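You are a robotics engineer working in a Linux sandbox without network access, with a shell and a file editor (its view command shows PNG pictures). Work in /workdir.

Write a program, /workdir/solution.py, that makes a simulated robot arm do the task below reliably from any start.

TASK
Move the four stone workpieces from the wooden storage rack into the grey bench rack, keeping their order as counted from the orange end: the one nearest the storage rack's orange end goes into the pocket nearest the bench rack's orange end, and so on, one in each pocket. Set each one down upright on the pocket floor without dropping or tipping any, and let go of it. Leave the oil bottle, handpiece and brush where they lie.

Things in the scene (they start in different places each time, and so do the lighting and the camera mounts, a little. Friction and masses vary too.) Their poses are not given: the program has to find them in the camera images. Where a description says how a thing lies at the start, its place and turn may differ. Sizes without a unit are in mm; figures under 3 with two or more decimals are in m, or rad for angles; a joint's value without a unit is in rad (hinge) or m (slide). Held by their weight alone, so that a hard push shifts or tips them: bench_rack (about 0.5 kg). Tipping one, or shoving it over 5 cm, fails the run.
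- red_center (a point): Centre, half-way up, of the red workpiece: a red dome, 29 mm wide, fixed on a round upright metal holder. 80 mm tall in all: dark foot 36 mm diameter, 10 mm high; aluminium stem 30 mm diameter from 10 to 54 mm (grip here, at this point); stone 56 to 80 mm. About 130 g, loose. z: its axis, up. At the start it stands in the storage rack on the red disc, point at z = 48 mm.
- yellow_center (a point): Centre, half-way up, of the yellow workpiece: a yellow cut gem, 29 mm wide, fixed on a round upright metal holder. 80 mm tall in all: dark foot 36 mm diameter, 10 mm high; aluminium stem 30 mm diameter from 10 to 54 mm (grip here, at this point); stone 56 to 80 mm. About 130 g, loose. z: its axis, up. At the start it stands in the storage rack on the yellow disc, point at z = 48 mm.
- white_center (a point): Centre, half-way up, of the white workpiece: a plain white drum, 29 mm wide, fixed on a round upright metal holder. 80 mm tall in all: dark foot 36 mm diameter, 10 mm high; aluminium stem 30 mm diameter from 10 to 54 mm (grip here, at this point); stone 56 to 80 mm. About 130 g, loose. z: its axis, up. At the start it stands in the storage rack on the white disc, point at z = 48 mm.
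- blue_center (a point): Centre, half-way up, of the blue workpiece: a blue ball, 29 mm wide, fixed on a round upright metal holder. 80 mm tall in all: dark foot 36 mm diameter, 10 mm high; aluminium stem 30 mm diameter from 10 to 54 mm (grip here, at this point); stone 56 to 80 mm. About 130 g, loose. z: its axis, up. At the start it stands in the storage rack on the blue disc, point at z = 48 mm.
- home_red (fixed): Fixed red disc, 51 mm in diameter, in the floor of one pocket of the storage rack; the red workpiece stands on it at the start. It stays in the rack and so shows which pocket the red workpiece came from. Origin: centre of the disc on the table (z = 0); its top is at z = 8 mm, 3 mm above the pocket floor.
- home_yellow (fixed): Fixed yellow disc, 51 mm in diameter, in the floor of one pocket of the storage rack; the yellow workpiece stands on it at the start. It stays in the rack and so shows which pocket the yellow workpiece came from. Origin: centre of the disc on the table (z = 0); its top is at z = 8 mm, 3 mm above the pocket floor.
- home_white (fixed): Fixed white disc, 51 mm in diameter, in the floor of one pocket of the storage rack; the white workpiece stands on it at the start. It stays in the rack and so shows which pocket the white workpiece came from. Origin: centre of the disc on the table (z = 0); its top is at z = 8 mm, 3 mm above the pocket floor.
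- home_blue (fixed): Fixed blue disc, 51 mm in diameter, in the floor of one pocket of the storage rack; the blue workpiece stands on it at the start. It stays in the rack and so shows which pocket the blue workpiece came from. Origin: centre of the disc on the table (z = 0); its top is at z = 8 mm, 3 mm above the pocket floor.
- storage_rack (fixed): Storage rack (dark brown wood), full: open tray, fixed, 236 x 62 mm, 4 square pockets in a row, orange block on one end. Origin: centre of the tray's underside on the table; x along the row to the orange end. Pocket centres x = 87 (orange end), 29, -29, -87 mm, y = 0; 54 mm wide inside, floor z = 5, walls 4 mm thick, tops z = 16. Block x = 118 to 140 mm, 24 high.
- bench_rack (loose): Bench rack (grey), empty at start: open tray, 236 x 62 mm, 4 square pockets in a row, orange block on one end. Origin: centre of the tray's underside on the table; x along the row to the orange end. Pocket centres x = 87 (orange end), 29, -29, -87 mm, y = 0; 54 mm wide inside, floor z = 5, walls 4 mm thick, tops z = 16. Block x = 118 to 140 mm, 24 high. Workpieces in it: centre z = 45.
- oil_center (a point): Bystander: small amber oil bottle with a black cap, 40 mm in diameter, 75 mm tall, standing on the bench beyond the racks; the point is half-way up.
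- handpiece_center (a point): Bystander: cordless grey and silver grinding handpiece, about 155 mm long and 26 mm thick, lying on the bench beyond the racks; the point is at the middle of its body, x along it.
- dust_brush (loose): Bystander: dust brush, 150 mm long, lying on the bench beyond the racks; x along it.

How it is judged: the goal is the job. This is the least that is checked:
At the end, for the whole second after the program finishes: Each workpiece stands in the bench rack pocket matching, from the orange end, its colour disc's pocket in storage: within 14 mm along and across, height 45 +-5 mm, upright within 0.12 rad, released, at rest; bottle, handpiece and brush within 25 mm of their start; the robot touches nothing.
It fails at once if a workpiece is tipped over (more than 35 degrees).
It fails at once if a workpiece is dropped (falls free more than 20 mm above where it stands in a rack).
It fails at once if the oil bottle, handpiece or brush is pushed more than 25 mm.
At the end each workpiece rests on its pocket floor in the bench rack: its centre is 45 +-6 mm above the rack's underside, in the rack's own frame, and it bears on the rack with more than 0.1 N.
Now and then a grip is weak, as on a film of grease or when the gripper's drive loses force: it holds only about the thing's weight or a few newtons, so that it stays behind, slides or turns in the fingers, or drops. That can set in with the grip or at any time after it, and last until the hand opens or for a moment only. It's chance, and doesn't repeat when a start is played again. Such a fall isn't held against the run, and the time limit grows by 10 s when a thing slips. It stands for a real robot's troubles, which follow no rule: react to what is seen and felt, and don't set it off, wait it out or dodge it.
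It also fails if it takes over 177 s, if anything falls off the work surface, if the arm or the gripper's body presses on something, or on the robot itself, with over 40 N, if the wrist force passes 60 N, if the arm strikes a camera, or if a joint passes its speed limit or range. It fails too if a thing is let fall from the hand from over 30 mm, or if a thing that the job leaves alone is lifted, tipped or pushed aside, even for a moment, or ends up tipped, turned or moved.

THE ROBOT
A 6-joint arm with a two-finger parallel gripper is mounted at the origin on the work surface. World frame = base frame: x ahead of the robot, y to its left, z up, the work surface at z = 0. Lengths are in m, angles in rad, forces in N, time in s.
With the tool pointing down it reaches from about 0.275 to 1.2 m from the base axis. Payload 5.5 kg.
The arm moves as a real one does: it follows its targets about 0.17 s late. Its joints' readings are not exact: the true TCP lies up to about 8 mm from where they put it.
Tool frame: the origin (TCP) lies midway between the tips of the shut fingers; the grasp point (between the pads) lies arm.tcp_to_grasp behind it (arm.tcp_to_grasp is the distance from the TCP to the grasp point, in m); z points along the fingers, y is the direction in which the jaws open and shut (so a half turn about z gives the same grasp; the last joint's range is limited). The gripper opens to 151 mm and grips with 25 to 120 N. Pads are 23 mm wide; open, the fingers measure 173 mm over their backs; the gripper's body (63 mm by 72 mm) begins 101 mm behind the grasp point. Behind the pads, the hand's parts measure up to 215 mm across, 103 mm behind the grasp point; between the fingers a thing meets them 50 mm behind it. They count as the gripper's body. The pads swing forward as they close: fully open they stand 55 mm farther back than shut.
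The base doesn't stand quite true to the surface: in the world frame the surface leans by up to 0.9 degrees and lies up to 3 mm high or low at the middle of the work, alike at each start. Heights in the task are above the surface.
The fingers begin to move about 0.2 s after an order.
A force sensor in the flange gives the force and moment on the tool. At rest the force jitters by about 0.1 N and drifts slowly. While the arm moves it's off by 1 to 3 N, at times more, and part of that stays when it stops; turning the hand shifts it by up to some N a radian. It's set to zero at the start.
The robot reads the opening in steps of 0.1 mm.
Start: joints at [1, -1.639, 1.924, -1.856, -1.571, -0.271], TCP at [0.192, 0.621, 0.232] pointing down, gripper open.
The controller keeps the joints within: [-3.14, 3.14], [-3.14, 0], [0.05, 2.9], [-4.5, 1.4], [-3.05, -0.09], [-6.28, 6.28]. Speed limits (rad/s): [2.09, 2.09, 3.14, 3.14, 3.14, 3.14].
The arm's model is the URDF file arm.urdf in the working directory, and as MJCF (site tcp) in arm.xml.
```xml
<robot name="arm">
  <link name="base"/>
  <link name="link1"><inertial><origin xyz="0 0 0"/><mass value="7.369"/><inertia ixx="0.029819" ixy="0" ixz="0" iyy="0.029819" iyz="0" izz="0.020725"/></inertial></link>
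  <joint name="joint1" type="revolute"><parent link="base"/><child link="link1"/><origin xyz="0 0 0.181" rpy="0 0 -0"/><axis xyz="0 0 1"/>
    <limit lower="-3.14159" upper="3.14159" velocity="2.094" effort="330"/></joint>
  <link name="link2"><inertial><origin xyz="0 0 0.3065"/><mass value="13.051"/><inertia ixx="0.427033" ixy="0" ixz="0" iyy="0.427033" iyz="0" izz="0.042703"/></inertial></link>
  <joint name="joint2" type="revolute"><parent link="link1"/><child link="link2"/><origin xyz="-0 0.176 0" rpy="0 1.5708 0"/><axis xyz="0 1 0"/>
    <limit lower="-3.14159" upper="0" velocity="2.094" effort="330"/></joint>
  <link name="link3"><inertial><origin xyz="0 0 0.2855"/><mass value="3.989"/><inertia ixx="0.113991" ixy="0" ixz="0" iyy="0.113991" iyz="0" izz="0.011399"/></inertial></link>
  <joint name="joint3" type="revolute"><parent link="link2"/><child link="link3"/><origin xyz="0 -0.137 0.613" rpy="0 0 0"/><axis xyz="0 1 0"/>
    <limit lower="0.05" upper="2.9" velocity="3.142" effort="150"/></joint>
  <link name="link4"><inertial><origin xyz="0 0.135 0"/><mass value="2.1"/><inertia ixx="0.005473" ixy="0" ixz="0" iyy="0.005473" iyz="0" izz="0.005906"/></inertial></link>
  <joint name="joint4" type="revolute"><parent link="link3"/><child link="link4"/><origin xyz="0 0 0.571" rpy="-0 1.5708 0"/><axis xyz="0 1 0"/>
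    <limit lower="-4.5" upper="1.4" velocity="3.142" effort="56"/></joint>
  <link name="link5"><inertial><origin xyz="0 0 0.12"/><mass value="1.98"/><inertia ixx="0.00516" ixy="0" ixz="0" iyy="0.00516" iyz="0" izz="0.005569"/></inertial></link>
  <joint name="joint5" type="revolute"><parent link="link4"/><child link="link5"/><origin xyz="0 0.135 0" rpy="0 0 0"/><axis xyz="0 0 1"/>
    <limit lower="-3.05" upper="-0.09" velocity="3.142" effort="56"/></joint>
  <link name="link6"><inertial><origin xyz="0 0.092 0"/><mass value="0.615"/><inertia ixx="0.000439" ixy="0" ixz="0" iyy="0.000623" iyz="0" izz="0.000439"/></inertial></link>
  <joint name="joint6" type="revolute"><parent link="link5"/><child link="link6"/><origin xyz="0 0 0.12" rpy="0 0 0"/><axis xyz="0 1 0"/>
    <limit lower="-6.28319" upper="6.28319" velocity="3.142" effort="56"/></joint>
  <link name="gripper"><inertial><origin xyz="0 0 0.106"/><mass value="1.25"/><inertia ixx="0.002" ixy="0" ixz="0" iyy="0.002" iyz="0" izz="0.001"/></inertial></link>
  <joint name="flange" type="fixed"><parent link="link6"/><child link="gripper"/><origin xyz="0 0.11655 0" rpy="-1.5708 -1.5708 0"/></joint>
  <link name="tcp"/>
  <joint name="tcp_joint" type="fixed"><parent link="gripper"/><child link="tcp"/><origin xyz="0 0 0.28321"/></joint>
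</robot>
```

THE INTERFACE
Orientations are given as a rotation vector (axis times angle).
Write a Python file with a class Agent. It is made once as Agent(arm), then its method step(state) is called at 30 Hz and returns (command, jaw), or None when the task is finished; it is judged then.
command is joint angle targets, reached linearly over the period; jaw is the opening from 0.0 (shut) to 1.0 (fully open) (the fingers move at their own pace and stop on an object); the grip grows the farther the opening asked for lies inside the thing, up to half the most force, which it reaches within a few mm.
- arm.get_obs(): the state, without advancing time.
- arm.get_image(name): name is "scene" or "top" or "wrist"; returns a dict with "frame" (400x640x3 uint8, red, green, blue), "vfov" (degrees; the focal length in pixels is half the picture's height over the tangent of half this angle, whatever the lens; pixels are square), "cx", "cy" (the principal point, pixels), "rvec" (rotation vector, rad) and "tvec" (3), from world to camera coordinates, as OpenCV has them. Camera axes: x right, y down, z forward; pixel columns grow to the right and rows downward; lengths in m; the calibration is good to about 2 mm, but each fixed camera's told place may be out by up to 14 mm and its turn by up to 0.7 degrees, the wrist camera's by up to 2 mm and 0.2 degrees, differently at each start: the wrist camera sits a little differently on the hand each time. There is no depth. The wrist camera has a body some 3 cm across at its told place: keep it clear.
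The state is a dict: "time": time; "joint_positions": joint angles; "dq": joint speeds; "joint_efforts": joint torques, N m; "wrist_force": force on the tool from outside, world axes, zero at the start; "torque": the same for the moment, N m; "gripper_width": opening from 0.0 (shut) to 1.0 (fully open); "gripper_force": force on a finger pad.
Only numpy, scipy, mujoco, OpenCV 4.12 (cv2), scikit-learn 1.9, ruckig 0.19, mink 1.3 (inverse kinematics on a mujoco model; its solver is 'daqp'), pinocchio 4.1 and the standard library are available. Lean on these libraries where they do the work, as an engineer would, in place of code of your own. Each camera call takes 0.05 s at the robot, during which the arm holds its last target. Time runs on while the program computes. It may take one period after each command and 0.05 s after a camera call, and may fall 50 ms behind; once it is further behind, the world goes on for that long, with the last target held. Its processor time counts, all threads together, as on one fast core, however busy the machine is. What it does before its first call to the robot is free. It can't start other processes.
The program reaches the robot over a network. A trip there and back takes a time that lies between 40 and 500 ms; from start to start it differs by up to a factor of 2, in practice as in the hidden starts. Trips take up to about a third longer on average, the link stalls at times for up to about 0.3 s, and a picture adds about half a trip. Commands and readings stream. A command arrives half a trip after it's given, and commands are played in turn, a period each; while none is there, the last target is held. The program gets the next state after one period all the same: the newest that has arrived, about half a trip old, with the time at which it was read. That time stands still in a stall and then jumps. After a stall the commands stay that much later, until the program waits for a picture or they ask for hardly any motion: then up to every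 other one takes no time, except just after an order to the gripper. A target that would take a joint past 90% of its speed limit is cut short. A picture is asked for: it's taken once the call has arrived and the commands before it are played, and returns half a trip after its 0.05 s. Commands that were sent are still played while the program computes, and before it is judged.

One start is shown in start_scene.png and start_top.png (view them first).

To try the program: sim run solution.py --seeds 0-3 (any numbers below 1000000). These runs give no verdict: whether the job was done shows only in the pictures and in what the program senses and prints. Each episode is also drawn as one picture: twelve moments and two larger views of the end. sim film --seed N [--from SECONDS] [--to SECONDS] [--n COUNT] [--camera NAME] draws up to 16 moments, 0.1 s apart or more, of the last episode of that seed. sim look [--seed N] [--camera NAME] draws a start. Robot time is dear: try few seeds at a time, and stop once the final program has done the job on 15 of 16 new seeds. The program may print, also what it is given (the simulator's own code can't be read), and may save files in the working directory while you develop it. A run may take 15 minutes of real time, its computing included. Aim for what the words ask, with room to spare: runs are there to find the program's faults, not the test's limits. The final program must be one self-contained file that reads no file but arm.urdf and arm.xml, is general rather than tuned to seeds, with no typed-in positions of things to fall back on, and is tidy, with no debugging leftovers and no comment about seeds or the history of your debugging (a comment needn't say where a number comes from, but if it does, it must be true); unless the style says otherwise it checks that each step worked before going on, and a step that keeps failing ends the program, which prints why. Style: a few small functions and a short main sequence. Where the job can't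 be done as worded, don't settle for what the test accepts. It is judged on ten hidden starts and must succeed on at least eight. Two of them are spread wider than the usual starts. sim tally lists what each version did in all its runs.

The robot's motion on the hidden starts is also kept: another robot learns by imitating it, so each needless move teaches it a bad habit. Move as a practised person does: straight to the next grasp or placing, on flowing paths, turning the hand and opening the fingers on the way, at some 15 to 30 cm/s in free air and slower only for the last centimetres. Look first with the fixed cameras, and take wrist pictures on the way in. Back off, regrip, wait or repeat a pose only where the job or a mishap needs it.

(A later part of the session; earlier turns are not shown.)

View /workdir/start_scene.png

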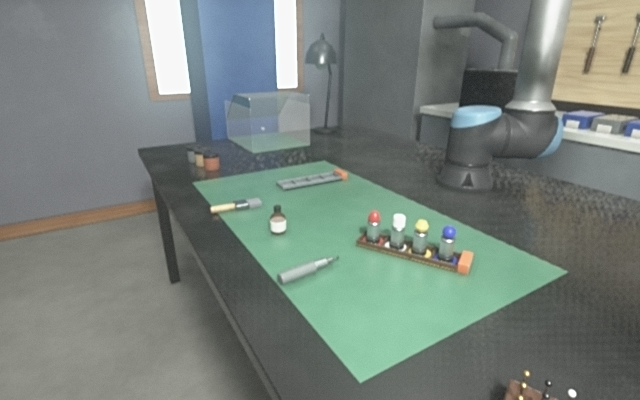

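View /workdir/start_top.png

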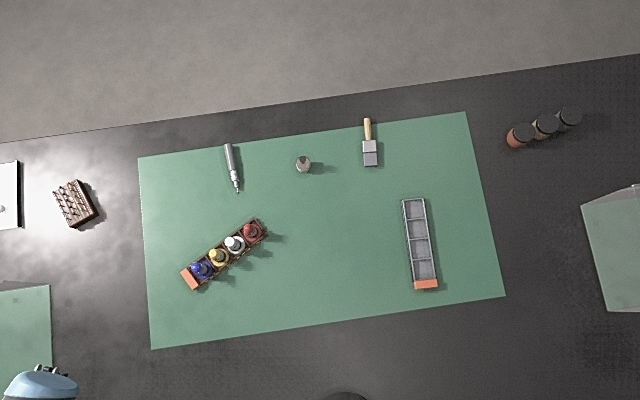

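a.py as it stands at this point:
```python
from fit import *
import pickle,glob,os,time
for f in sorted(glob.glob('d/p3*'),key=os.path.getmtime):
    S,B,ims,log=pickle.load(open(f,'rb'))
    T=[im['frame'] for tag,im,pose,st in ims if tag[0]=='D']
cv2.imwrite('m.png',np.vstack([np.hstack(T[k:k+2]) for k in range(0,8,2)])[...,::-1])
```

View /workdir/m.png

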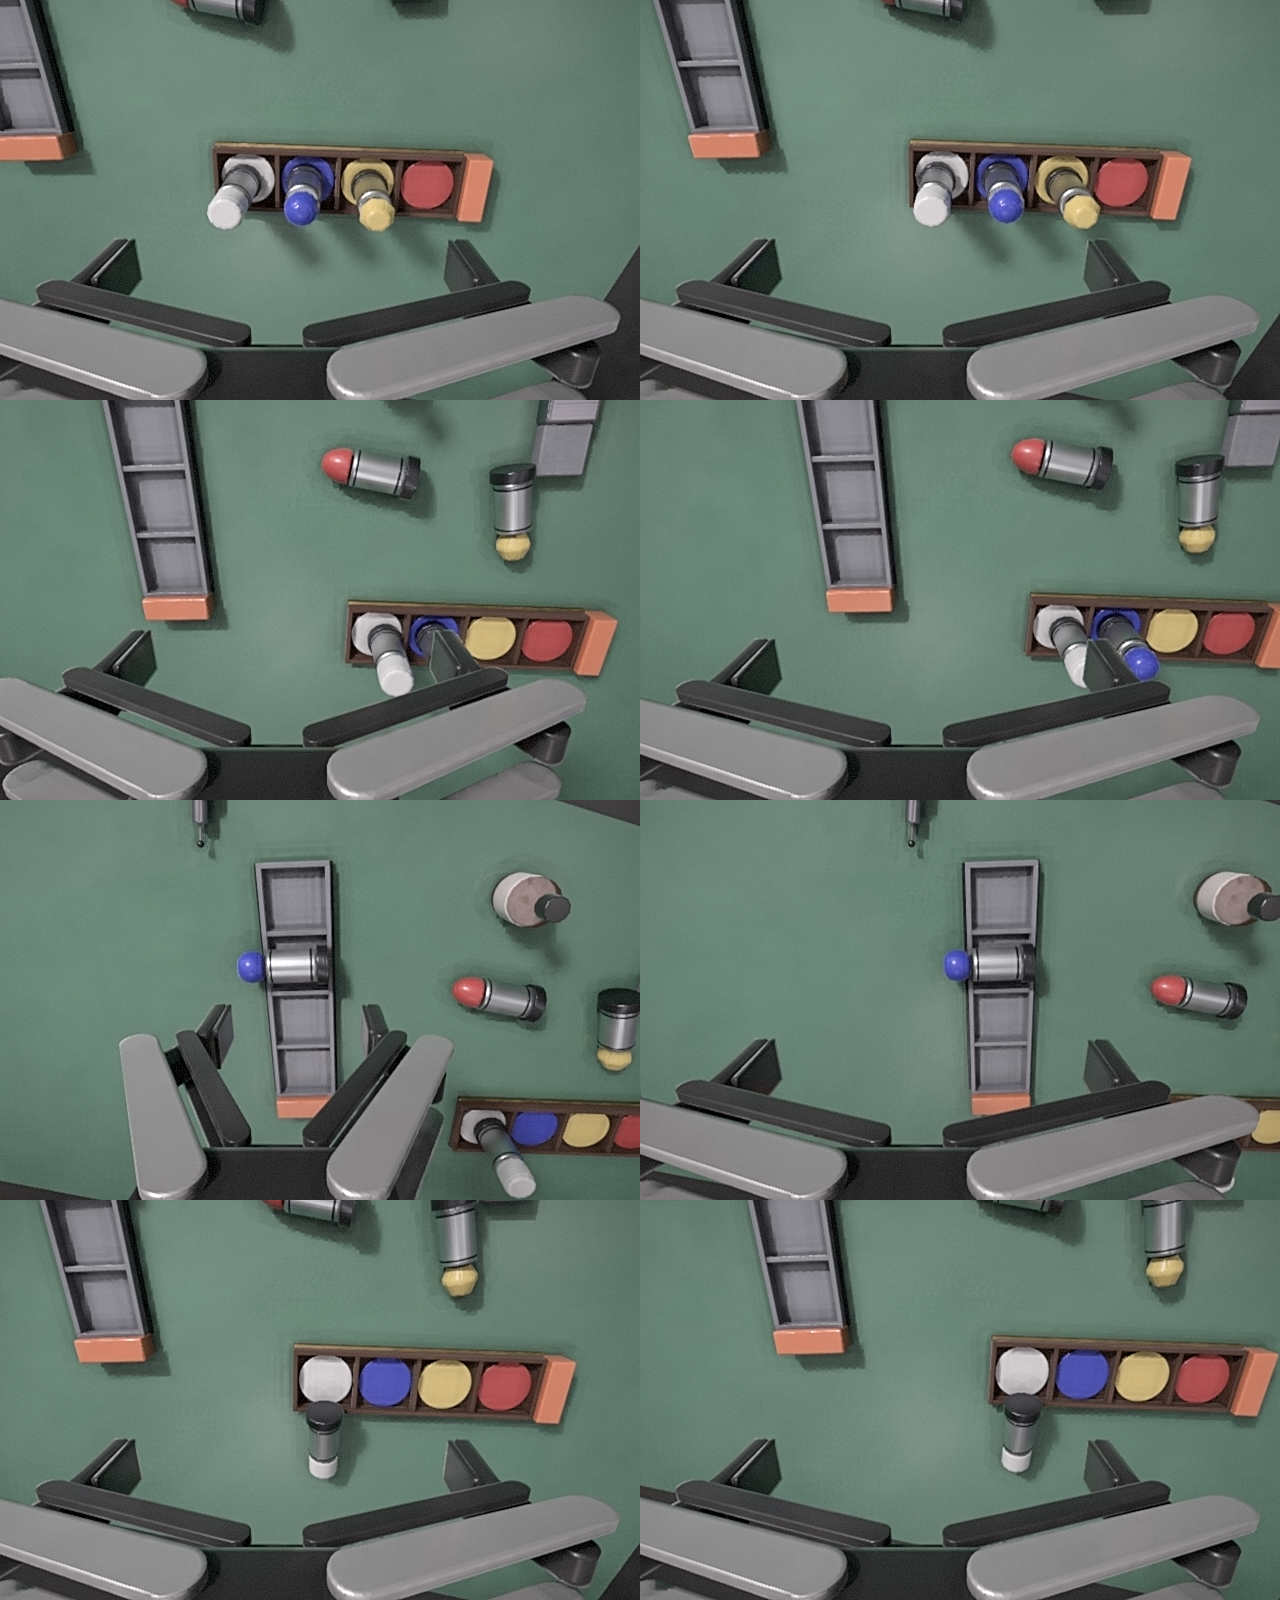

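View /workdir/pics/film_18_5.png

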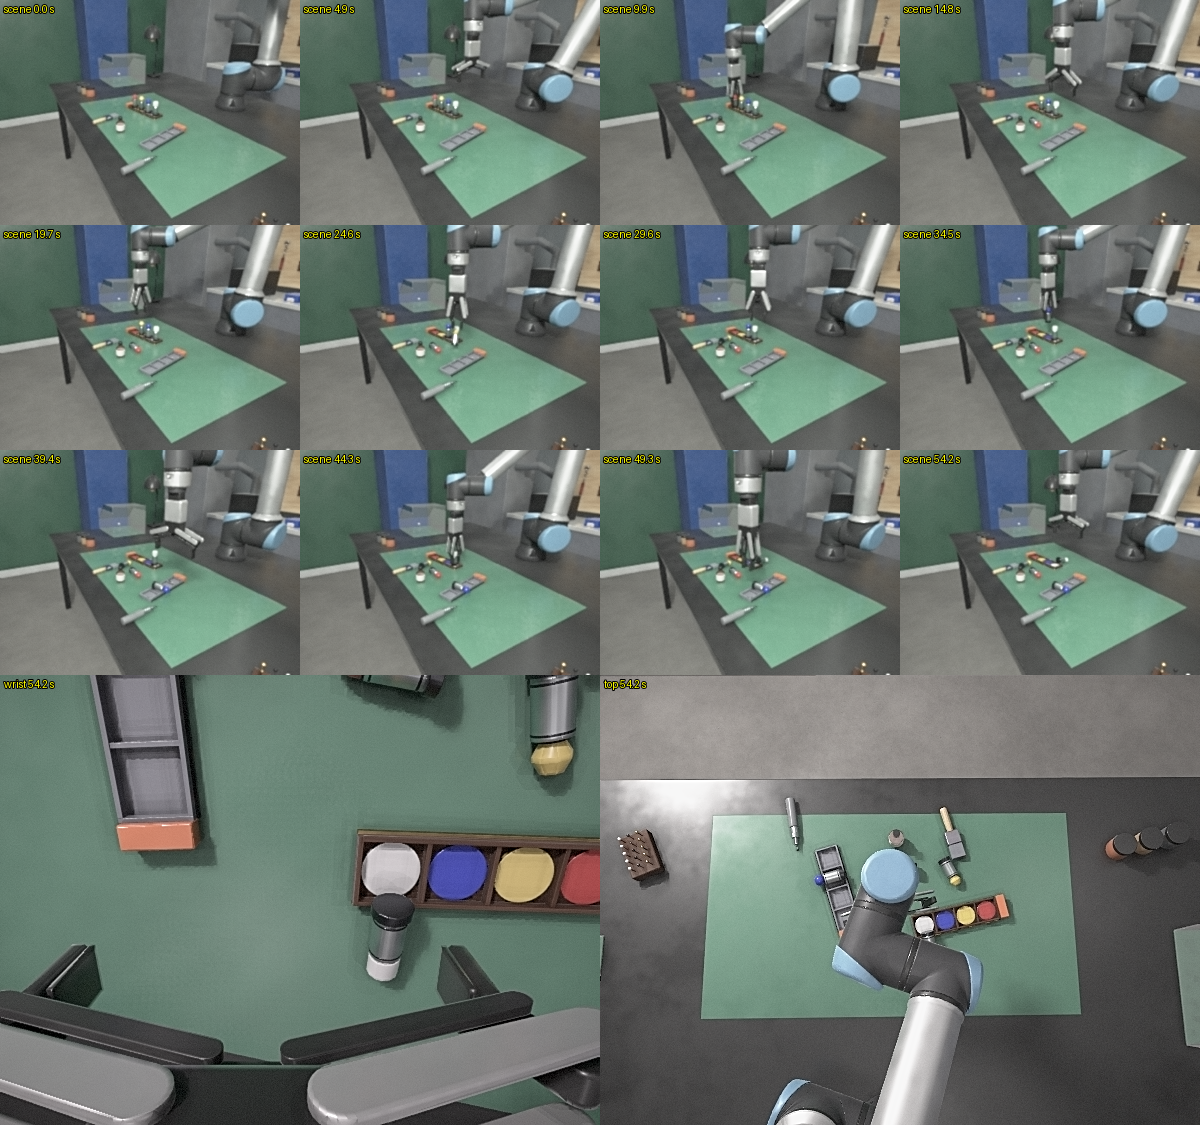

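```bash
cd /workdir; cat > vision.py <<'E'
"""Move four workpieces from the storage rack to the bench rack, keeping their order.

The top camera finds the racks roughly, the wrist camera fits models of racks and workpieces,
and the pocket floor is found by touch. A workpiece that slips away is searched for, picked up
as it stands or lies, and set upright.

Poses are arrays, in m and rad:
    rack   x, y, z, yaw
    piece  centre x, y, z, then its axis as a vector from foot to stone
    hand   grasp point x, y, z, yaw, pitch about the jaw axis (0: pointing down)
"""
from itertools import product

import cv2
import mink
import mujoco
import numpy as np
from numpy import linspace, pi
from numpy.linalg import norm
from scipy.ndimage import gaussian_filter1d
from scipy.optimize import linear_sum_assignment
from scipy.spatial import cKDTree
from scipy.spatial.transform import Rotation

POCKETS = (0.087, 0.029, -0.029, -0.087)        # along a rack, from its orange end
WALL_Z, BLOCK_Z, BLOCK_X = 0.016, 0.024, 0.129
STORAGE_Z, BENCH_Z = 0.048, 0.045               # centre of a piece standing in each rack
UP = np.array([0.0, 0.0, 1.0])

# Outlines of a piece's parts: (height above its centre, radius), in mm.
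FOOT = [(-39, 18), (-31, 18)]
STONES = {"red": [(16, 14.5), (22, 14), (30, 11.7), (36, 7.5), (40, 1)],
          "yellow": [(16, 8), (27, 14), (40, 8)],
          "white": [(16, 14.3), (37, 14.3), (40, 12.5)],
          "blue": [(16, 7), (21, 12.5), (27.5, 14.5), (34, 12.5), (38, 8), (40, 2)]}
# Colours: ranges of OpenCV's hue, saturation and value.
HSV = {"red": [((0, 90, 70), (4, 255, 255)), ((170, 90, 70), (180, 255, 255))],
       "yellow": [((19, 60, 90), (36, 255, 255))],
       "white": [((0, 0, 150), (180, 40, 255))],
       "blue": [((106, 90, 60), (134, 255, 255))],
       "orange": [((4, 55, 130), (24, 255, 255))],
       "mat": [((50, 25, 30), (95, 255, 255))]}

#CONST

# ---------------------------------------------------------------- geometry

def unit(v):
    return v / (norm(v, axis=-1, keepdims=True) + 1e-12)


def grid(*axes):
    return np.stack(np.meshgrid(*axes, indexing="ij"), -1).reshape(-1, len(axes))


def on_rack(rack, points):
    """World positions of points given in the frame of a rack, or of each of many racks."""
    rack = rack[..., None, :]
    x, y, z = np.atleast_2d(points).T
    c, s = np.cos(rack[..., 3]), np.sin(rack[..., 3])
    return rack[..., :3] + np.stack(np.broadcast_arrays(c * x - s * y, s * x + c * y, z), -1)


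def standing(rack, pocket, height):
    """Pose of a piece that stands in the middle of a pocket."""
    return np.append(on_rack(rack, [POCKETS[pocket], 0, height]), UP)


def rectangle(x, half_x, half_y, z):
    along = linspace(-0.88, 0.88, 7)
    return np.vstack([grid(x + along * half_x, [-half_y, half_y], [z]),
                      grid([x - half_x, x + half_x], along * half_y, [z])])


def maximise(score, guess, spread, rounds=10):
    """Cross-entropy search about a guess; score rates many poses at once. Gives pose, score."""
    rng = np.random.default_rng(0)
    cov = np.diag(np.square(spread))
    for _ in range(rounds):
        poses = rng.multivariate_normal(guess, cov, 150)
        best = poses[np.argsort(-score(poses))[:15]]
        cov = (best - guess).T @ (best - guess) / len(best)
        guess = best.mean(0)
    return guess, score(guess[None])[0]


# ---------------------------------------------------------------- seeing

class View:
    """A picture, its camera and the colour layers that models are matched against."""

    def __init__(self, image):
        self.rotation = Rotation.from_rotvec(image["rvec"]).as_matrix()
        self.eye = -self.rotation.T @ image["tvec"]
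        self.focal = len(image["frame"]) / 2 / np.tan(np.radians(image["vfov"]) / 2)
        self.centre = np.array([image["cx"], image["cy"]])
        rgb = cv2.GaussianBlur(image["frame"], (0, 0), 0.8)
        hsv = cv2.cvtColor(rgb, cv2.COLOR_RGB2HSV)
        self.mask = {name: sum(cv2.inRange(hsv, *r) for r in ranges) / np.float32(255)
                     for name, ranges in HSV.items()}
        r, g, b = cv2.split(rgb / np.float32(40))
        self.light = (r + g + b) / 3
        self.tint = {"red": r - g, "yellow": g - b, "blue": b - g, "white": np.minimum(r, b)}

    def read(self, layer, points):
        """A layer's values at world points (n, m, 3); zero outside the picture."""
        p = (points - self.eye) @ self.rotation.T
        pixels = self.focal * p[..., :2] / p[..., 2:] + self.centre
        return cv2.remap(layer, pixels.astype(np.float32), None, cv2.INTER_LINEAR)

    def edge(self, layer, inner, outer):
        """How much a layer falls from inner to outer points, from -1 to 1."""
        a, b = self.read(layer, inner), self.read(layer, outer)
        return np.tanh(a - b) * (a != 0) * (b != 0)

    def at_height(self, pixels, z):
        """World points at height z that are seen at the given pixels."""
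        rays = np.c_[(pixels - self.centre) / self.focal, np.ones(len(pixels))] @ self.rotation
        return self.eye + rays * (z - self.eye[2]) / rays[:, 2:]


def pixels_in(mask, width):
    """A lattice of pixels over the parts of a mask that are at least so wide."""
    mask = cv2.morphologyEx(mask, cv2.MORPH_OPEN, np.ones((width, width)))
    return np.argwhere(mask[::width, ::width])[:, ::-1] * width


def find_racks(top):
    """Rough poses of the storage and bench racks, and the colour in each storage pocket."""
    along, across = linspace(-0.243, -0.015, 16), linspace(-0.027, 0.027, 5)
    block = grid([-0.008, 0, 0.008], across, [BLOCK_Z])
    tray = grid(along, across, [WALL_Z])
    around = np.vstack([grid(along, [-0.038, 0.038], [0.012]),
                        grid([-0.255, 0.019], across, [0.012])])

    def share(colour, poses, points):
        return top.read(top.mask[colour], on_rack(poses, points)).mean(-1)

    def score(ends):
        return share("orange", ends, block) - share("mat", ends, tray) + share("mat", ends, around)

    blobs = cv2.morphologyEx(top.mask["orange"], cv2.MORPH_OPEN, np.ones((4, 4)))
    _, _, stats, centres = cv2.connectedComponentsWithStats(blobs.astype(np.uint8))
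    full, empty = [], []
    for x, y, _ in top.at_height(centres[1:][stats[1:, cv2.CC_STAT_AREA] > 30], BLOCK_Z):
        shifts = linspace(-0.024, 0.024, 5)
        ends = grid(x + shifts, y + shifts, [0], linspace(-pi, pi, 60))
        end, match = maximise(score, ends[score(ends).argmax()], [0.008, 0.008, 0, 0.06], 6)
        rack = np.append(on_rack(end, [-BLOCK_X, 0, 0]), end[3])
        seen = np.array([[share(colour, rack[None], grid(p + across / 2, across / 2, [0.03]))[0]
                          for colour in STONES] for p in POCKETS])
        pockets, stones = linear_sum_assignment(-seen)
        if match > 1.2:
            is_full = np.median(seen[pockets, stones]) > 0.15
            (full if is_full else empty).append((match, rack, [list(STONES)[i] for i in stones]))
    if not full or not empty:
        raise Failure("the top camera does not show both racks")
    (_, storage, colours), (_, bench, _) = (max(f, key=lambda r: r[0]) for f in (full, empty))
    return storage, bench, colours


def rack_match(view, racks):
    """How many edge points of each rack pose the picture bears out."""
    def rims(d):
        return on_rack(racks, np.vstack([rectangle(x, 0.027 + d, 0.027 + d, WALL_Z)
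                                         for x in POCKETS]))

    def border(d):
        return on_rack(racks, np.vstack([
            grid(linspace(-0.115, 0.115, 22), [-0.031 - d, 0.031 + d], [WALL_Z]),
            grid([-0.118 - d], linspace(-0.028, 0.028, 7), [WALL_Z]),
            rectangle(BLOCK_X, 0.011 + d, 0.031 + d, BLOCK_Z)]))

    d = 0.0012
    return (view.edge(view.light, rims(d), rims(-d)).sum(-1)
            + view.edge(view.tint["red"], border(-d), border(d)).sum(-1))


def fit_rack(view, rack, doubt):
    """Refine a rack's pose, which may be out by as much as doubt."""
    shifts = np.arange(-doubt, doubt, 0.0025)
    racks = np.insert(on_rack(rack, grid(shifts, shifts, [0])), 3, rack[3], axis=1)
    rack = racks[rack_match(view, racks).argmax()]
    return maximise(lambda r: rack_match(view, r), rack, [0.002, 0.002, 0.005, 0.015])


def outline(pieces, profile, normals):
    """Silhouette points of a round part of each piece, one for each outward normal."""
    centre, axis = pieces[:, None, :3], unit(pieces[:, None, 3:])
    height, radius = np.transpose(profile) / 1000
    slope = (normals * axis).sum(-1, keepdims=True)
    ring = (height * slope + radius * np.sqrt(abs(1 - slope ** 2))).argmax(-1)[..., None]
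    return centre + height[ring] * axis + radius[ring] * unit(normals - slope * axis)


def piece_match(view, colour, pieces):
    """How well each pose explains stone, stem and dark foot in the picture; 1 at best."""
    centre, axis = pieces[:, None, :3], unit(pieces[:, None, 3:])
    sight = unit(centre - view.eye)
    side = unit(np.cross(axis, sight))
    ahead = np.cross(sight, side)
    turn = linspace(-pi / 2, 1.5 * pi, 20, endpoint=False)[:, None] + pi / 20
    normals = np.cos(turn) * ahead + np.sin(turn) * side
    height, flank = grid(linspace(-0.024, 0.012, 5), [-1, 1]).T[..., None]
    stone = outline(pieces, STONES[colour], normals)
    foot = outline(pieces, FOOT, normals[:, 10:])
    stem = centre + height * axis + 0.015 * flank * side

    def edge(layer, points, outward):
        return view.edge(layer, points - 0.0013 * outward, points + 0.0013 * outward)

    coloured = view.read(view.mask[colour], stone - 0.005 * normals).mean(-1)
    dark = np.clip(2.5 - view.read(view.light, foot - 0.003 * normals[:, 10:]), 0, 1).mean(-1)
    return (0.4 * edge(view.tint[colour], stone, normals).mean(-1) + 0.2 * coloured
            - 0.2 * edge(view.light, foot, normals[:, 10:]).mean(-1) + 0.1 * dark
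            + 0.1 * abs(edge(view.light, stem, flank * side)).mean(-1))


def fit_piece(views, colour, piece, spread):
    """Refine a piece's pose from one or more pictures. Gives pose, match."""
    def score(pieces):
        strayed = np.square((pieces - piece) / np.maximum(spread, 1e-6)).sum(-1)
        return np.mean([piece_match(v, colour, pieces) for v in views], 0) - 0.004 * strayed

    found, match = maximise(score, piece, spread)
    return np.append(found[:3], unit(found[3:])), match


def find_piece(view, colour, table):
    """Search a whole picture for a piece that stands, leans or lies. Gives pose, match."""
    pixels = pixels_in(view.mask[colour], 5)
    contrast = cv2.blur(view.tint[colour], (15, 15)) - cv2.blur(view.tint[colour], (45, 45))
    pixels = pixels[np.argsort(-contrast[pixels[:, 1], pixels[:, 0]])[:250]]
    if not len(pixels):
        return None, 0
    fits = []
    for tilt in (0, 0.5, 1.2, 1.6):
        heading = linspace(-pi, pi, 24 if tilt else 1, endpoint=False)
        axes = Rotation.from_euler("ZY", grid(heading, [tilt])).apply(UP)
        stones = view.at_height(pixels, table + 0.068 * np.cos(tilt) + 0.02 * np.sin(tilt))
        pieces = np.vstack([np.c_[stones - 0.028 * a, np.tile(a, (len(stones), 1))] for a in axes])
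        for piece in pieces[np.argsort(-piece_match(view, colour, pieces))[:4]]:
            fits.append(fit_piece([view], colour, piece, LOOSE))
    return max(fits, key=lambda fit: fit[1])
E
cat > a.py <<'E'
import vision
from vision import *
vision.LOOSE=[.004,.004,.007,.15,.15,.15]
import pickle,glob,os,time
cv2.setNumThreads(1)
np.set_printoptions(precision=3,suppress=True,linewidth=200,sign=' ',floatmode='fixed')
G=lambda p:[pickle.load(open(f,'rb')) for f in sorted(glob.glob(p),key=os.path.getmtime)]
for o in G('d/start*'):
    t=time.time();print(*find_racks(View(o['top'])),round(time.time()-t,3))
for S,B,ims,log in G('d/p1*'):
    for tag,im,pose,st in ims[1:-1]:
        t=time.time();p0=S if tag[0]=='S' else B;p,sc=fit_rack(View(im),p0,.04);print(tag,(p-p0)*1e3,sc,round(time.time()-t,3))
for S,B,ims,log in G('d/p2*'):
    cols=find_racks(View(ims[0][1]))[2]
    for tag,im,pose,st in ims:
        t=time.time();v=View(im)
        if tag=='G':
            k=np.argmin([norm(standing(S,k,0)[:2]-pose[:2]) for k in range(4)]);p0=standing(S,k,.047)
            p,sc=fit_piece([v],cols[k],p0,[.003,.003,0,0,0,0]);pc=v.rotation@(p[:3]-v.eye);print(cols[k],(p-p0)[:3]*1e3,sc)
        if tag in 'BLR':
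          for off in(0,.025):
            p0=np.r_[pc@v.rotation+v.eye,UP];p,sc=fit_piece([v],cols[k],p0+[0,0,off,0,0,0],[.001,.001,.02,.05,.05,0]);print('  ',tag,(p-p0)[:3]*1e3,p[3:5],round(sc,2),round(time.time()-t,3),end='')
          print()
for S,B,ims,log in G('d/p3*'):
  for c in STONES:
    for tag,im,pose,st in ims:
        if tag[0]=='D':t=time.time();print(c,tag,*find_piece(View(im),c,S[2]),round(time.time()-t,3))
E
OMP_NUM_THREADS=1 python a.py
```

```text
[ 0.560 -0.196  0.000  0.527] [ 0.581  0.285  0.000 -2.133] ['white', 'yellow', 'blue', 'red'] 0.126
[ 0.546  0.101  0.000 -2.571] [ 0.630 -0.282  0.000 -2.791] ['yellow', 'blue', 'red', 'white'] 0.085
[ 0.537 -0.110  0.000  2.823] [ 0.500  0.266  0.000 -0.576] ['white', 'blue', 'red', 'yellow'] 0.084
[ 0.592  0.111  0.000 -3.070] [ 0.560 -0.191  0.000  1.438] ['blue', 'yellow', 'white', 'red'] 0.127
[ 0.512  0.273  0.000 -2.651] [ 0.500 -0.113  0.000 -2.049] ['red', 'yellow', 'white', 'blue'] 0.1
[ 0.617  0.216  0.000 -0.784] [ 0.685 -0.099  0.000 -1.073] ['white', 'blue', 'yellow', 'red'] 0.069
[ 0.536 -0.175  0.000 -1.349] [ 0.625  0.143  0.000 -2.874] ['red', 'yellow', 'blue', 'white'] 0.069
[ 0.557 -0.262  0.000 -1.722] [ 0.476  0.196  0.000  2.033] ['white', 'red', 'blue', 'yellow'] 0.115
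[ 0.576  0.111  0.000 -2.209] [ 0.474 -0.227  0.000  2.147] ['white', 'red', 'yellow', 'blue'] 0.084
[ 0.587 -0.147  0.000  1.737] [ 0.532  0.245  0.000  2.628] ['yellow', 'blue', 'white', 'red'] 0.083
[ 0.414  0.191  0.000  1.810] [ 0.559 -0.320  0.000 -0.809] ['blue', 'white', 'yellow', 'red'] 0.098
[ 0.563  0.194  0.000 -2.919] [ 0.543 -0.249  0.000 -2.323] ['yellow', 'white', 'red', 'blue'] 0.052
S0 [-6.147 -1.451  4.883  1.212] 70.076035 0.049
S1 [-6.505 -1.634  4.490  1.002] 71.51075 0.047
S2 [-6.521 -2.048  4.168  8.214] 66.0972 0.046
B0 [-1.712 -7.340  0.225 -1.197] 64.939 0.047
B1 [-1.117 -5.820  8.048  3.524] 64.63213 0.046
B2 [ 1.175 -3.239  8.588  5.322] 84.53433 0.047
S0 [ 16.513 -25.600   2.836  -1.804] 58.59833 0.046
S1 [ 16.272 -25.446   4.537  -0.179] 52.572556 0.045
S2 [ 14.234 -23.063   7.924   1.267] 69.47379 0.044
B0 [ 17.835 -18.674   3.647  17.321] 83.87307 0.045
B1 [ 17.837 -19.042   2.524  24.723] 80.39464 0.044
B2 [-31.907  15.045   5.533  19.765] 54.258774 0.044
S0 [-6.123 -7.748  2.499  8.105] 74.56261 0.043
S1 [-6.348 -7.462  2.754 11.515] 74.7555 0.043
S2 [-5.495 -7.200  1.448  3.035] 59.946556 0.043
B0 [-9.034 -6.135  1.051 18.030] 87.452896 0.046
B1 [-8.707 -5.567  2.929 26.230] 79.36914 0.047
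B2 [-7.857 -5.572  2.912 14.217] 70.81258 0.047
red [-0.855 -1.294  0.000] 0.5663006498010742
   B [-0.588 -0.491  0.764] [-0.011 -0.011] 0.82 0.018   B [-0.556 -0.419  0.889] [-0.011 -0.012] 0.82 0.032
   L [-0.221 -0.361  1.582] [-0.002 -0.002] 0.8 0.018   L [-0.209 -0.348  1.726] [-0.003 -0.001] 0.8 0.032
   R [-0.208 -2.011 -2.337] [-0.040 -0.005] 0.73 0.018   R [-0.060 -1.838 -2.014] [-0.040 -0.001] 0.72 0.032
yellow [-2.471 -1.346  0.000] 0.6695460614571807
   B [ 0.364 -0.246 -0.970] [-0.014 -0.020] 0.74 0.017   B [ 0.392 -0.194 -0.851] [-0.014 -0.020] 0.74 0.031
   L [ 0.462 -0.233 -0.821] [-0.020 -0.016] 0.76 0.017   L [ 0.529 -0.133 -0.538] [-0.019 -0.016] 0.75 0.031
   R [ 1.378 -0.266  0.610] [-0.036 -0.006] 0.74 0.017   R [ 1.448 -0.197  0.756] [-0.035 -0.006] 0.73 0.031
white [-0.879 -0.007  0.000] 0.7167649529030573
   B [ 0.583 -0.104 -0.307] [-0.000  0.017] 0.84 0.018   B [ 0.612 -0.067 -0.205] [-0.000  0.018] 0.84 0.032
   L [ 0.551 -0.577 -2.283] [-0.025  0.002] 0.83 0.019   L [ 0.703 -0.234 -0.880] [-0.014  0.011] 0.83 0.033
   R [ 1.343  0.067  1.283] [-0.018  0.016] 0.82 0.017   R [ 1.387  0.100  1.428] [-0.018  0.017] 0.82 0.031
blue [-2.303 -1.269  0.000] 0.6811693702740425
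   B [ 0.131 -0.195  0.145] [-0.017 -0.020] 0.83 0.018   B [ 0.186 -0.122  0.361] [-0.018 -0.020] 0.83 0.032
   L [ 0.054 -0.453  0.068] [-0.009 -0.009] 0.81 0.018   L [ 0.110 -0.371  0.287] [-0.009 -0.009] 0.8 0.032
   R [ 0.218 -0.055 -0.582] [-0.036 -0.024] 0.8 0.017   R [ 0.278  0.022 -0.358] [-0.036 -0.024] 0.8 0.031
white [-0.782 -1.054  0.000] 0.7877423359208271
   B [-0.903 -0.515 -4.123] [-0.005  0.011] 0.86 0.018   B [-0.825 -0.390 -4.074] [-0.001  0.011] 0.85 0.032
   L [-0.884 -0.779 -5.021] [-0.022  0.006] 0.85 0.018   L [-0.823 -0.715 -4.850] [-0.022  0.007] 0.84 0.032
   R [ 0.189 -0.070 -0.968] [-0.010  0.010] 0.88 0.017   R [ 0.291  0.016 -0.659] [-0.010  0.010] 0.87 0.031
yellow [-0.922 -1.080  0.000] 0.7134490581705256
   B [ 0.502  0.134  0.555] [ 0.007  0.000] 0.74 0.02   B [ 0.521  0.167  0.645] [ 0.007  0.001] 0.73 0.033
   L [-0.079 -0.669 -3.571] [-0.037 -0.011] 0.76 0.017   L [ 0.448  0.205 -0.282] [-0.019 -0.008] 0.75 0.031
   R [ 0.449  0.061 -1.108] [-0.039 -0.008] 0.77 0.017   R [ 0.468  0.069 -1.117] [-0.039 -0.008] 0.77 0.031
blue [ 1.772 -0.085  0.000] 0.7302920197547884
   B [-0.553 -0.338 -0.061] [-0.001  0.023] 0.82 0.017   B [-0.530 -0.320  0.035] [-0.001  0.023] 0.81 0.031
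   L [-0.634 -0.603 -2.311] [-0.019 -0.009] 0.85 0.017   L [-0.552 -0.537 -2.043] [-0.019 -0.008] 0.84 0.031
   R [-0.287 -0.396 -0.786] [-0.030 -0.003] 0.81 0.018   R [-0.228 -0.349 -0.654] [-0.030 -0.002] 0.81 0.032
red [ 0.079 -0.930  0.000] 0.6966004920125789
   B [-0.477 -0.766 -1.026] [-0.009  0.012] 0.8 0.017   B [-0.448 -0.733 -0.913] [-0.008  0.013] 0.8 0.031
   L [-0.681 -1.033 -2.404] [-0.023  0.002] 0.8 0.017   L [-0.616 -0.974 -2.216] [-0.022  0.002] 0.79 0.031
   R [-0.094 -1.021 -2.220] [-0.038 -0.006] 0.81 0.017   R [-0.025 -0.907 -1.848] [-0.038 -0.005] 0.8 0.031
red D0 [ 0.582 -0.258  0.050  0.115  0.456  0.883] 0.6377374603180316 0.27
red D0 [ 0.566 -0.211  0.044  0.244 -0.893  0.378] 0.6384910851244349 0.269
red D1 [ 0.677 -0.033  0.020 -0.096  0.994  0.051] 0.7843363728605295 0.279
red D1 [ 0.678 -0.033  0.022 -0.096  0.994 -0.049] 0.8038711862439564 0.275
red D2 [ 0.679 -0.032  0.023 -0.093  0.993 -0.078] 0.8281442916417172 0.248
red D2 [ 0.678 -0.036  0.018 -0.099  0.991 -0.095] 0.8273252160715464 0.235
red D3 [ 0.566 -0.210  0.043  0.243 -0.880  0.407] 0.622262053489907 0.264
red D3 [ 0.564 -0.230  0.051  0.252  0.440  0.862] 0.5936480125301853 0.263
yellow D0 [ 0.546 -0.210  0.042 -0.033 -0.018  0.999] 0.7714201107169311 0.262
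yellow D0 [ 0.548 -0.210  0.046 -0.030 -0.012  0.999] 0.782216904914441 0.259
yellow D1 [ 0.550 -0.155  0.041  0.299 -0.899  0.321] 0.5855836814226295 0.265
yellow D1 [ 0.674 -0.168  0.017 -0.920 -0.378  0.100] 0.5954204362435385 0.266
yellow D2 [ 0.552 -0.147  0.036  0.587 -0.725  0.360] 0.5750009053332931 0.254
yellow D2 [ 0.537 -0.165  0.032  0.941 -0.073  0.332] 0.47859604293166086 0.235
yellow D3 [ 0.569 -0.202  0.046  0.106  0.492  0.864] 0.5680931026906315 0.275
yellow D3 [ 0.544 -0.156  0.038  0.275 -0.880  0.386] 0.5528940981306658 0.278
white D0 [ 0.521 -0.089  0.048  0.001  0.017  1.000] 0.8685985220118556 0.294
white D0 [ 0.521 -0.089  0.047 -0.012  0.028  1.000] 0.9135261846838432 0.295
white D1 [ 0.523 -0.101  0.049 -0.009  0.012  1.000] 0.9150179560902015 0.344
white D1 [ 0.521 -0.103  0.043 -0.013  0.026  1.000] 0.6985903788409314 0.295
white D2 [ 0.518 -0.107  0.042 -0.058 -0.034  0.998] 0.8629988344620114 0.298
white D2 [ 0.675  0.160  0.057  0.037  0.404  0.914] 0.6189205363423467 0.274
white D3 [ 0.517 -0.090  0.034  0.779  0.301  0.551] 0.6937773825762492 0.317
white D3 [ 0.526 -0.077  0.052  0.602  0.186  0.777] 0.6819133786833088 0.301
blue D0 [ 0.536 -0.147  0.044 -0.049  0.004  0.999] 0.7865826730691848 0.265
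blue D0 [ 0.536 -0.149  0.042 -0.048 -0.014  0.999] 0.8040906750097766 0.262
blue D1 [ 0.531 -0.104  0.024  0.245 -0.962  0.118] 0.48201694894612446 0.238
blue D1 [ 0.535 -0.157  0.036 -0.033 -0.068  0.997] 0.7886148662956034 0.261
blue D2 [ 0.659  0.167  0.035 -0.255  0.964  0.078] 0.7908590898438911 0.276
blue D2 [ 0.656  0.168  0.026 -0.301  0.953 -0.030] 0.8037009080268774 0.252
blue D3 [ 0.542 -0.103  0.039  0.248 -0.956  0.155] 0.6323236021208855 0.278
blue D3 [ 0.555 -0.143  0.050  0.104  0.467  0.878] 0.6376097018141759 0.276
```

```bash
cd /workdir; python - <<'E'
s=open('vision.py').read()
s=s.replace('def __init__(self, image):','def __init__(self, image, rows=None):').replace('GaussianBlur(image["frame"],','GaussianBlur(image["frame"][:rows],')
a=s.index('def rack_match');b=s.index('def outline')
s=s[:a]+'''def rack_match(view, racks):
    """How many points on the pocket rims and the border of each rack the picture bears out."""
    def rims(d):
        return on_rack(racks, np.vstack([rectangle(x, 0.027 + d, 0.027 + d, WALL_Z)
                                         for x in POCKETS]))

    def border(d):
        return on_rack(racks, np.vstack([
            grid(linspace(-0.11, 0.11, NB), [-0.031 - d, 0.031 + d], [WALL_Z]),
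            grid([-0.118 - d], linspace(-0.028, 0.028, 7), [WALL_Z]),
            rectangle(BLOCK_X, 0.011 + d, 0.031 + d, BLOCK_Z)]))

    d = DD
    return (view.edge(view.light, rims(d), rims(-d)).sum(-1)
            + WB * view.edge(view.tint["red"], border(-d), border(d)).sum(-1))


def fit_rack(view, rack, doubt, height_doubt):
    """Refine a rack's pose, which may be out sideways by as much as doubt. Gives pose, match."""
    shifts = np.arange(-doubt, doubt, 0.0025)
    racks = np.insert(on_rack(rack, grid(shifts, shifts, [0])), 3, rack[3], axis=1)
    rack = racks[rack_match(view, racks).argmax()]
    return maximise(lambda r: rack_match(view, r), rack, [0.002, 0.002, height_doubt, 0.02], 14)


'''+s[b:]
open('vision.py','w').write(s)
E
cat > c.py <<'E'
import vision
from vision import *
vision.LOOSE=[.004,.004,.007,.15,.15,.15]
import pickle,glob,os,time
cv2.setNumThreads(1)
np.set_printoptions(precision=3,suppress=True,linewidth=200,sign=' ',floatmode='fixed')
G=lambda p:[pickle.load(open(f,'rb')) for f in sorted(glob.glob(p),key=os.path.getmtime)]
def draw(im,colour,p,z=3,h=70):
    v=View(im);pts=[];vals=[];e=v.edge
    def edge(l,a,b): pts.append((a[0]+b[0])/2);r=e(l,a,b);vals.append(r[0]);return r
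    v.edge=edge;sc=piece_match(v,colour,p[None])[0]
    pr=lambda P:(lambda q:v.focal*q[...,:2]/q[...,2:]+v.centre)((P-v.eye)@v.rotation.T)
    c=np.round(pr(p[:3]));g=cv2.resize(cv2.getRectSubPix(im['frame'],(2*h+1,2*h+1),tuple(c)),None,fx=z,fy=z,interpolation=cv2.INTER_CUBIC)
    for u,x in zip(pr(np.vstack(pts)),np.hstack(vals)): cv2.circle(g,tuple(((u-c+h+.5)*z).astype(int).tolist()),1,(0,255,255) if x>.3 else (255,0,255) if x<-.3 else (255,255,0),-1)
    cv2.putText(g,'%s %.2f '%(colour,sc)+' '.join('%.2f'%x.mean() for x in vals),(2,14),0,.45,(255,255,255));cv2.putText(g,str(p),(2,30),0,.4,(255,255,255));return g
def sheet(T,n):
    T=T+[T[0]*0]*(-len(T)%n);cv2.imwrite('m.png',np.vstack([np.hstack(T[k:k+n]) for k in range(0,len(T),n)])[...,::-1])
E
cat > a.py <<'E'
from c import *
for vision.NB,vision.DD,vision.WB in((22,.0012,1),(22,.0012,.5),(10,.0012,.5),(10,.0008,.5),(10,.0006,1),(10,.0016,.5)):
  print(vision.NB,vision.DD,vision.WB)
  for S,B,ims,log in G('d/p[12]*'):
    for T in 'SBL':
      print(T,end=' ')
      for tag,im,pose,st in ims[1:-1]:
        if tag[0]!=T:continue
        p0=S if tag[0]=='S' else B;p,sc=fit_rack(View(im,300 if T=='S' else 180),p0,.04 if T=='S' else .03,.005);print('%4.1f'%(p[2]*1e3),end=' ')
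    print()
T=[]
for S,B,ims,log in G('d/p3*'):
  for c,tags in(('red','D1'),('yellow','D1 D3'),('white','D3'),('blue','D2 D0')):
    for tag,im,pose,st in ims:
        if tag in tags.split():p,sc=find_piece(View(im,300),c,S[2]);T.append(draw(im,c,p))
sheet(T,4)
E
OMP_NUM_THREADS=1 python a.py
```

View /workdir/m.png

```text
22 0.0012 1
S  4.8  4.6  4.5 B -0.5  3.2  4.8 L 
S  2.9  4.4 10.0 B  1.8  1.0  5.9 L 
S  2.5  2.7  7.3 B  1.5  5.3 11.0 L 
S -0.0  1.4  0.7 -1.3 B  0.4  3.5  1.3 -0.4 L  0.3  1.3  2.3  6.1 
S  7.3  4.1  7.8  5.6  5.8 B  6.1  6.4  7.3  9.3 L  6.1  6.3  6.8 10.3 
22 0.0012 0.5
S  3.2  3.9  3.3 B -0.6  3.1  5.7 L 
S  2.6  2.0  9.8 B  1.4  1.1  3.2 L 
S  1.7  1.0  0.9 B  1.3  4.3  9.1 L 
S -0.5  1.1  0.7 -2.2 B  0.2  3.1  0.7 -0.9 L  0.1  1.0  1.8  4.6 
S  6.2  3.3  8.0  5.0  5.2 B  5.5  5.9  6.4  8.0 L  5.9  6.0  6.6  9.5 
10 0.0012 0.5
S  2.6  3.5  3.2 B -0.9  3.1  5.1 L 
S  1.8  1.6  8.9 B  1.3  0.9  3.2 L 
S  1.2 -0.0  0.6 B  1.1  3.7  7.5 L 
S -0.8  0.8  0.6 -3.4 B -4.4  2.8  0.3 -1.2 L -0.0  0.7  1.4  4.4 
S  5.9  3.3  7.7  4.7  4.5 B  5.4  5.4  5.8  7.0 L  5.4  6.0  6.4  8.0 
10 0.0008 0.5
S  2.8  2.9  2.5 B  0.9  3.4  4.5 L 
S  2.8  2.0  8.5 B  1.4  1.5  1.5 L 
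S  1.2  0.3  1.1 B  2.3  3.4  7.6 L 
S -1.1  0.4  0.3 -2.8 B -2.6  2.7  0.1 -2.7 L -0.1  1.6  1.7  2.4 
S  5.8  4.4  5.8  4.4  4.4 B  5.7  5.9  4.8  5.3 L  5.2  5.6  5.7  5.1 
10 0.0006 1
S  3.0  2.8  3.0 B  1.5  3.1  5.4 L 
S  3.2  2.9  8.5 B  1.5  1.7 -8.0 L 
S  1.3  1.2  1.2 B  2.8  3.3  7.2 L 
S -1.0  0.5  0.3 -2.9 B -1.6  2.5  0.1  2.8 L  2.0  1.9  1.9  2.4 
S  6.1  4.5  5.2  4.6  4.6 B  6.1  6.0  5.1  4.3 L  5.5  5.8  5.5  5.2 
10 0.0016 0.5
S  3.8  4.4  4.2 B -2.3  2.8  3.0 L 
S  1.6  1.3 10.3 B  1.4  0.1  2.8 L 
S  0.6  0.4  4.4 B -0.3  3.4 10.0 L 
S -0.3  1.1  1.2 -1.7 B -0.2 -1.5  0.8 -0.3 L  0.2 -0.5  0.7  4.8 
S  6.7  1.8  8.7  5.3  4.1 B  5.0  5.8  5.9  8.5 L  4.4  6.7  6.7 11.7
```

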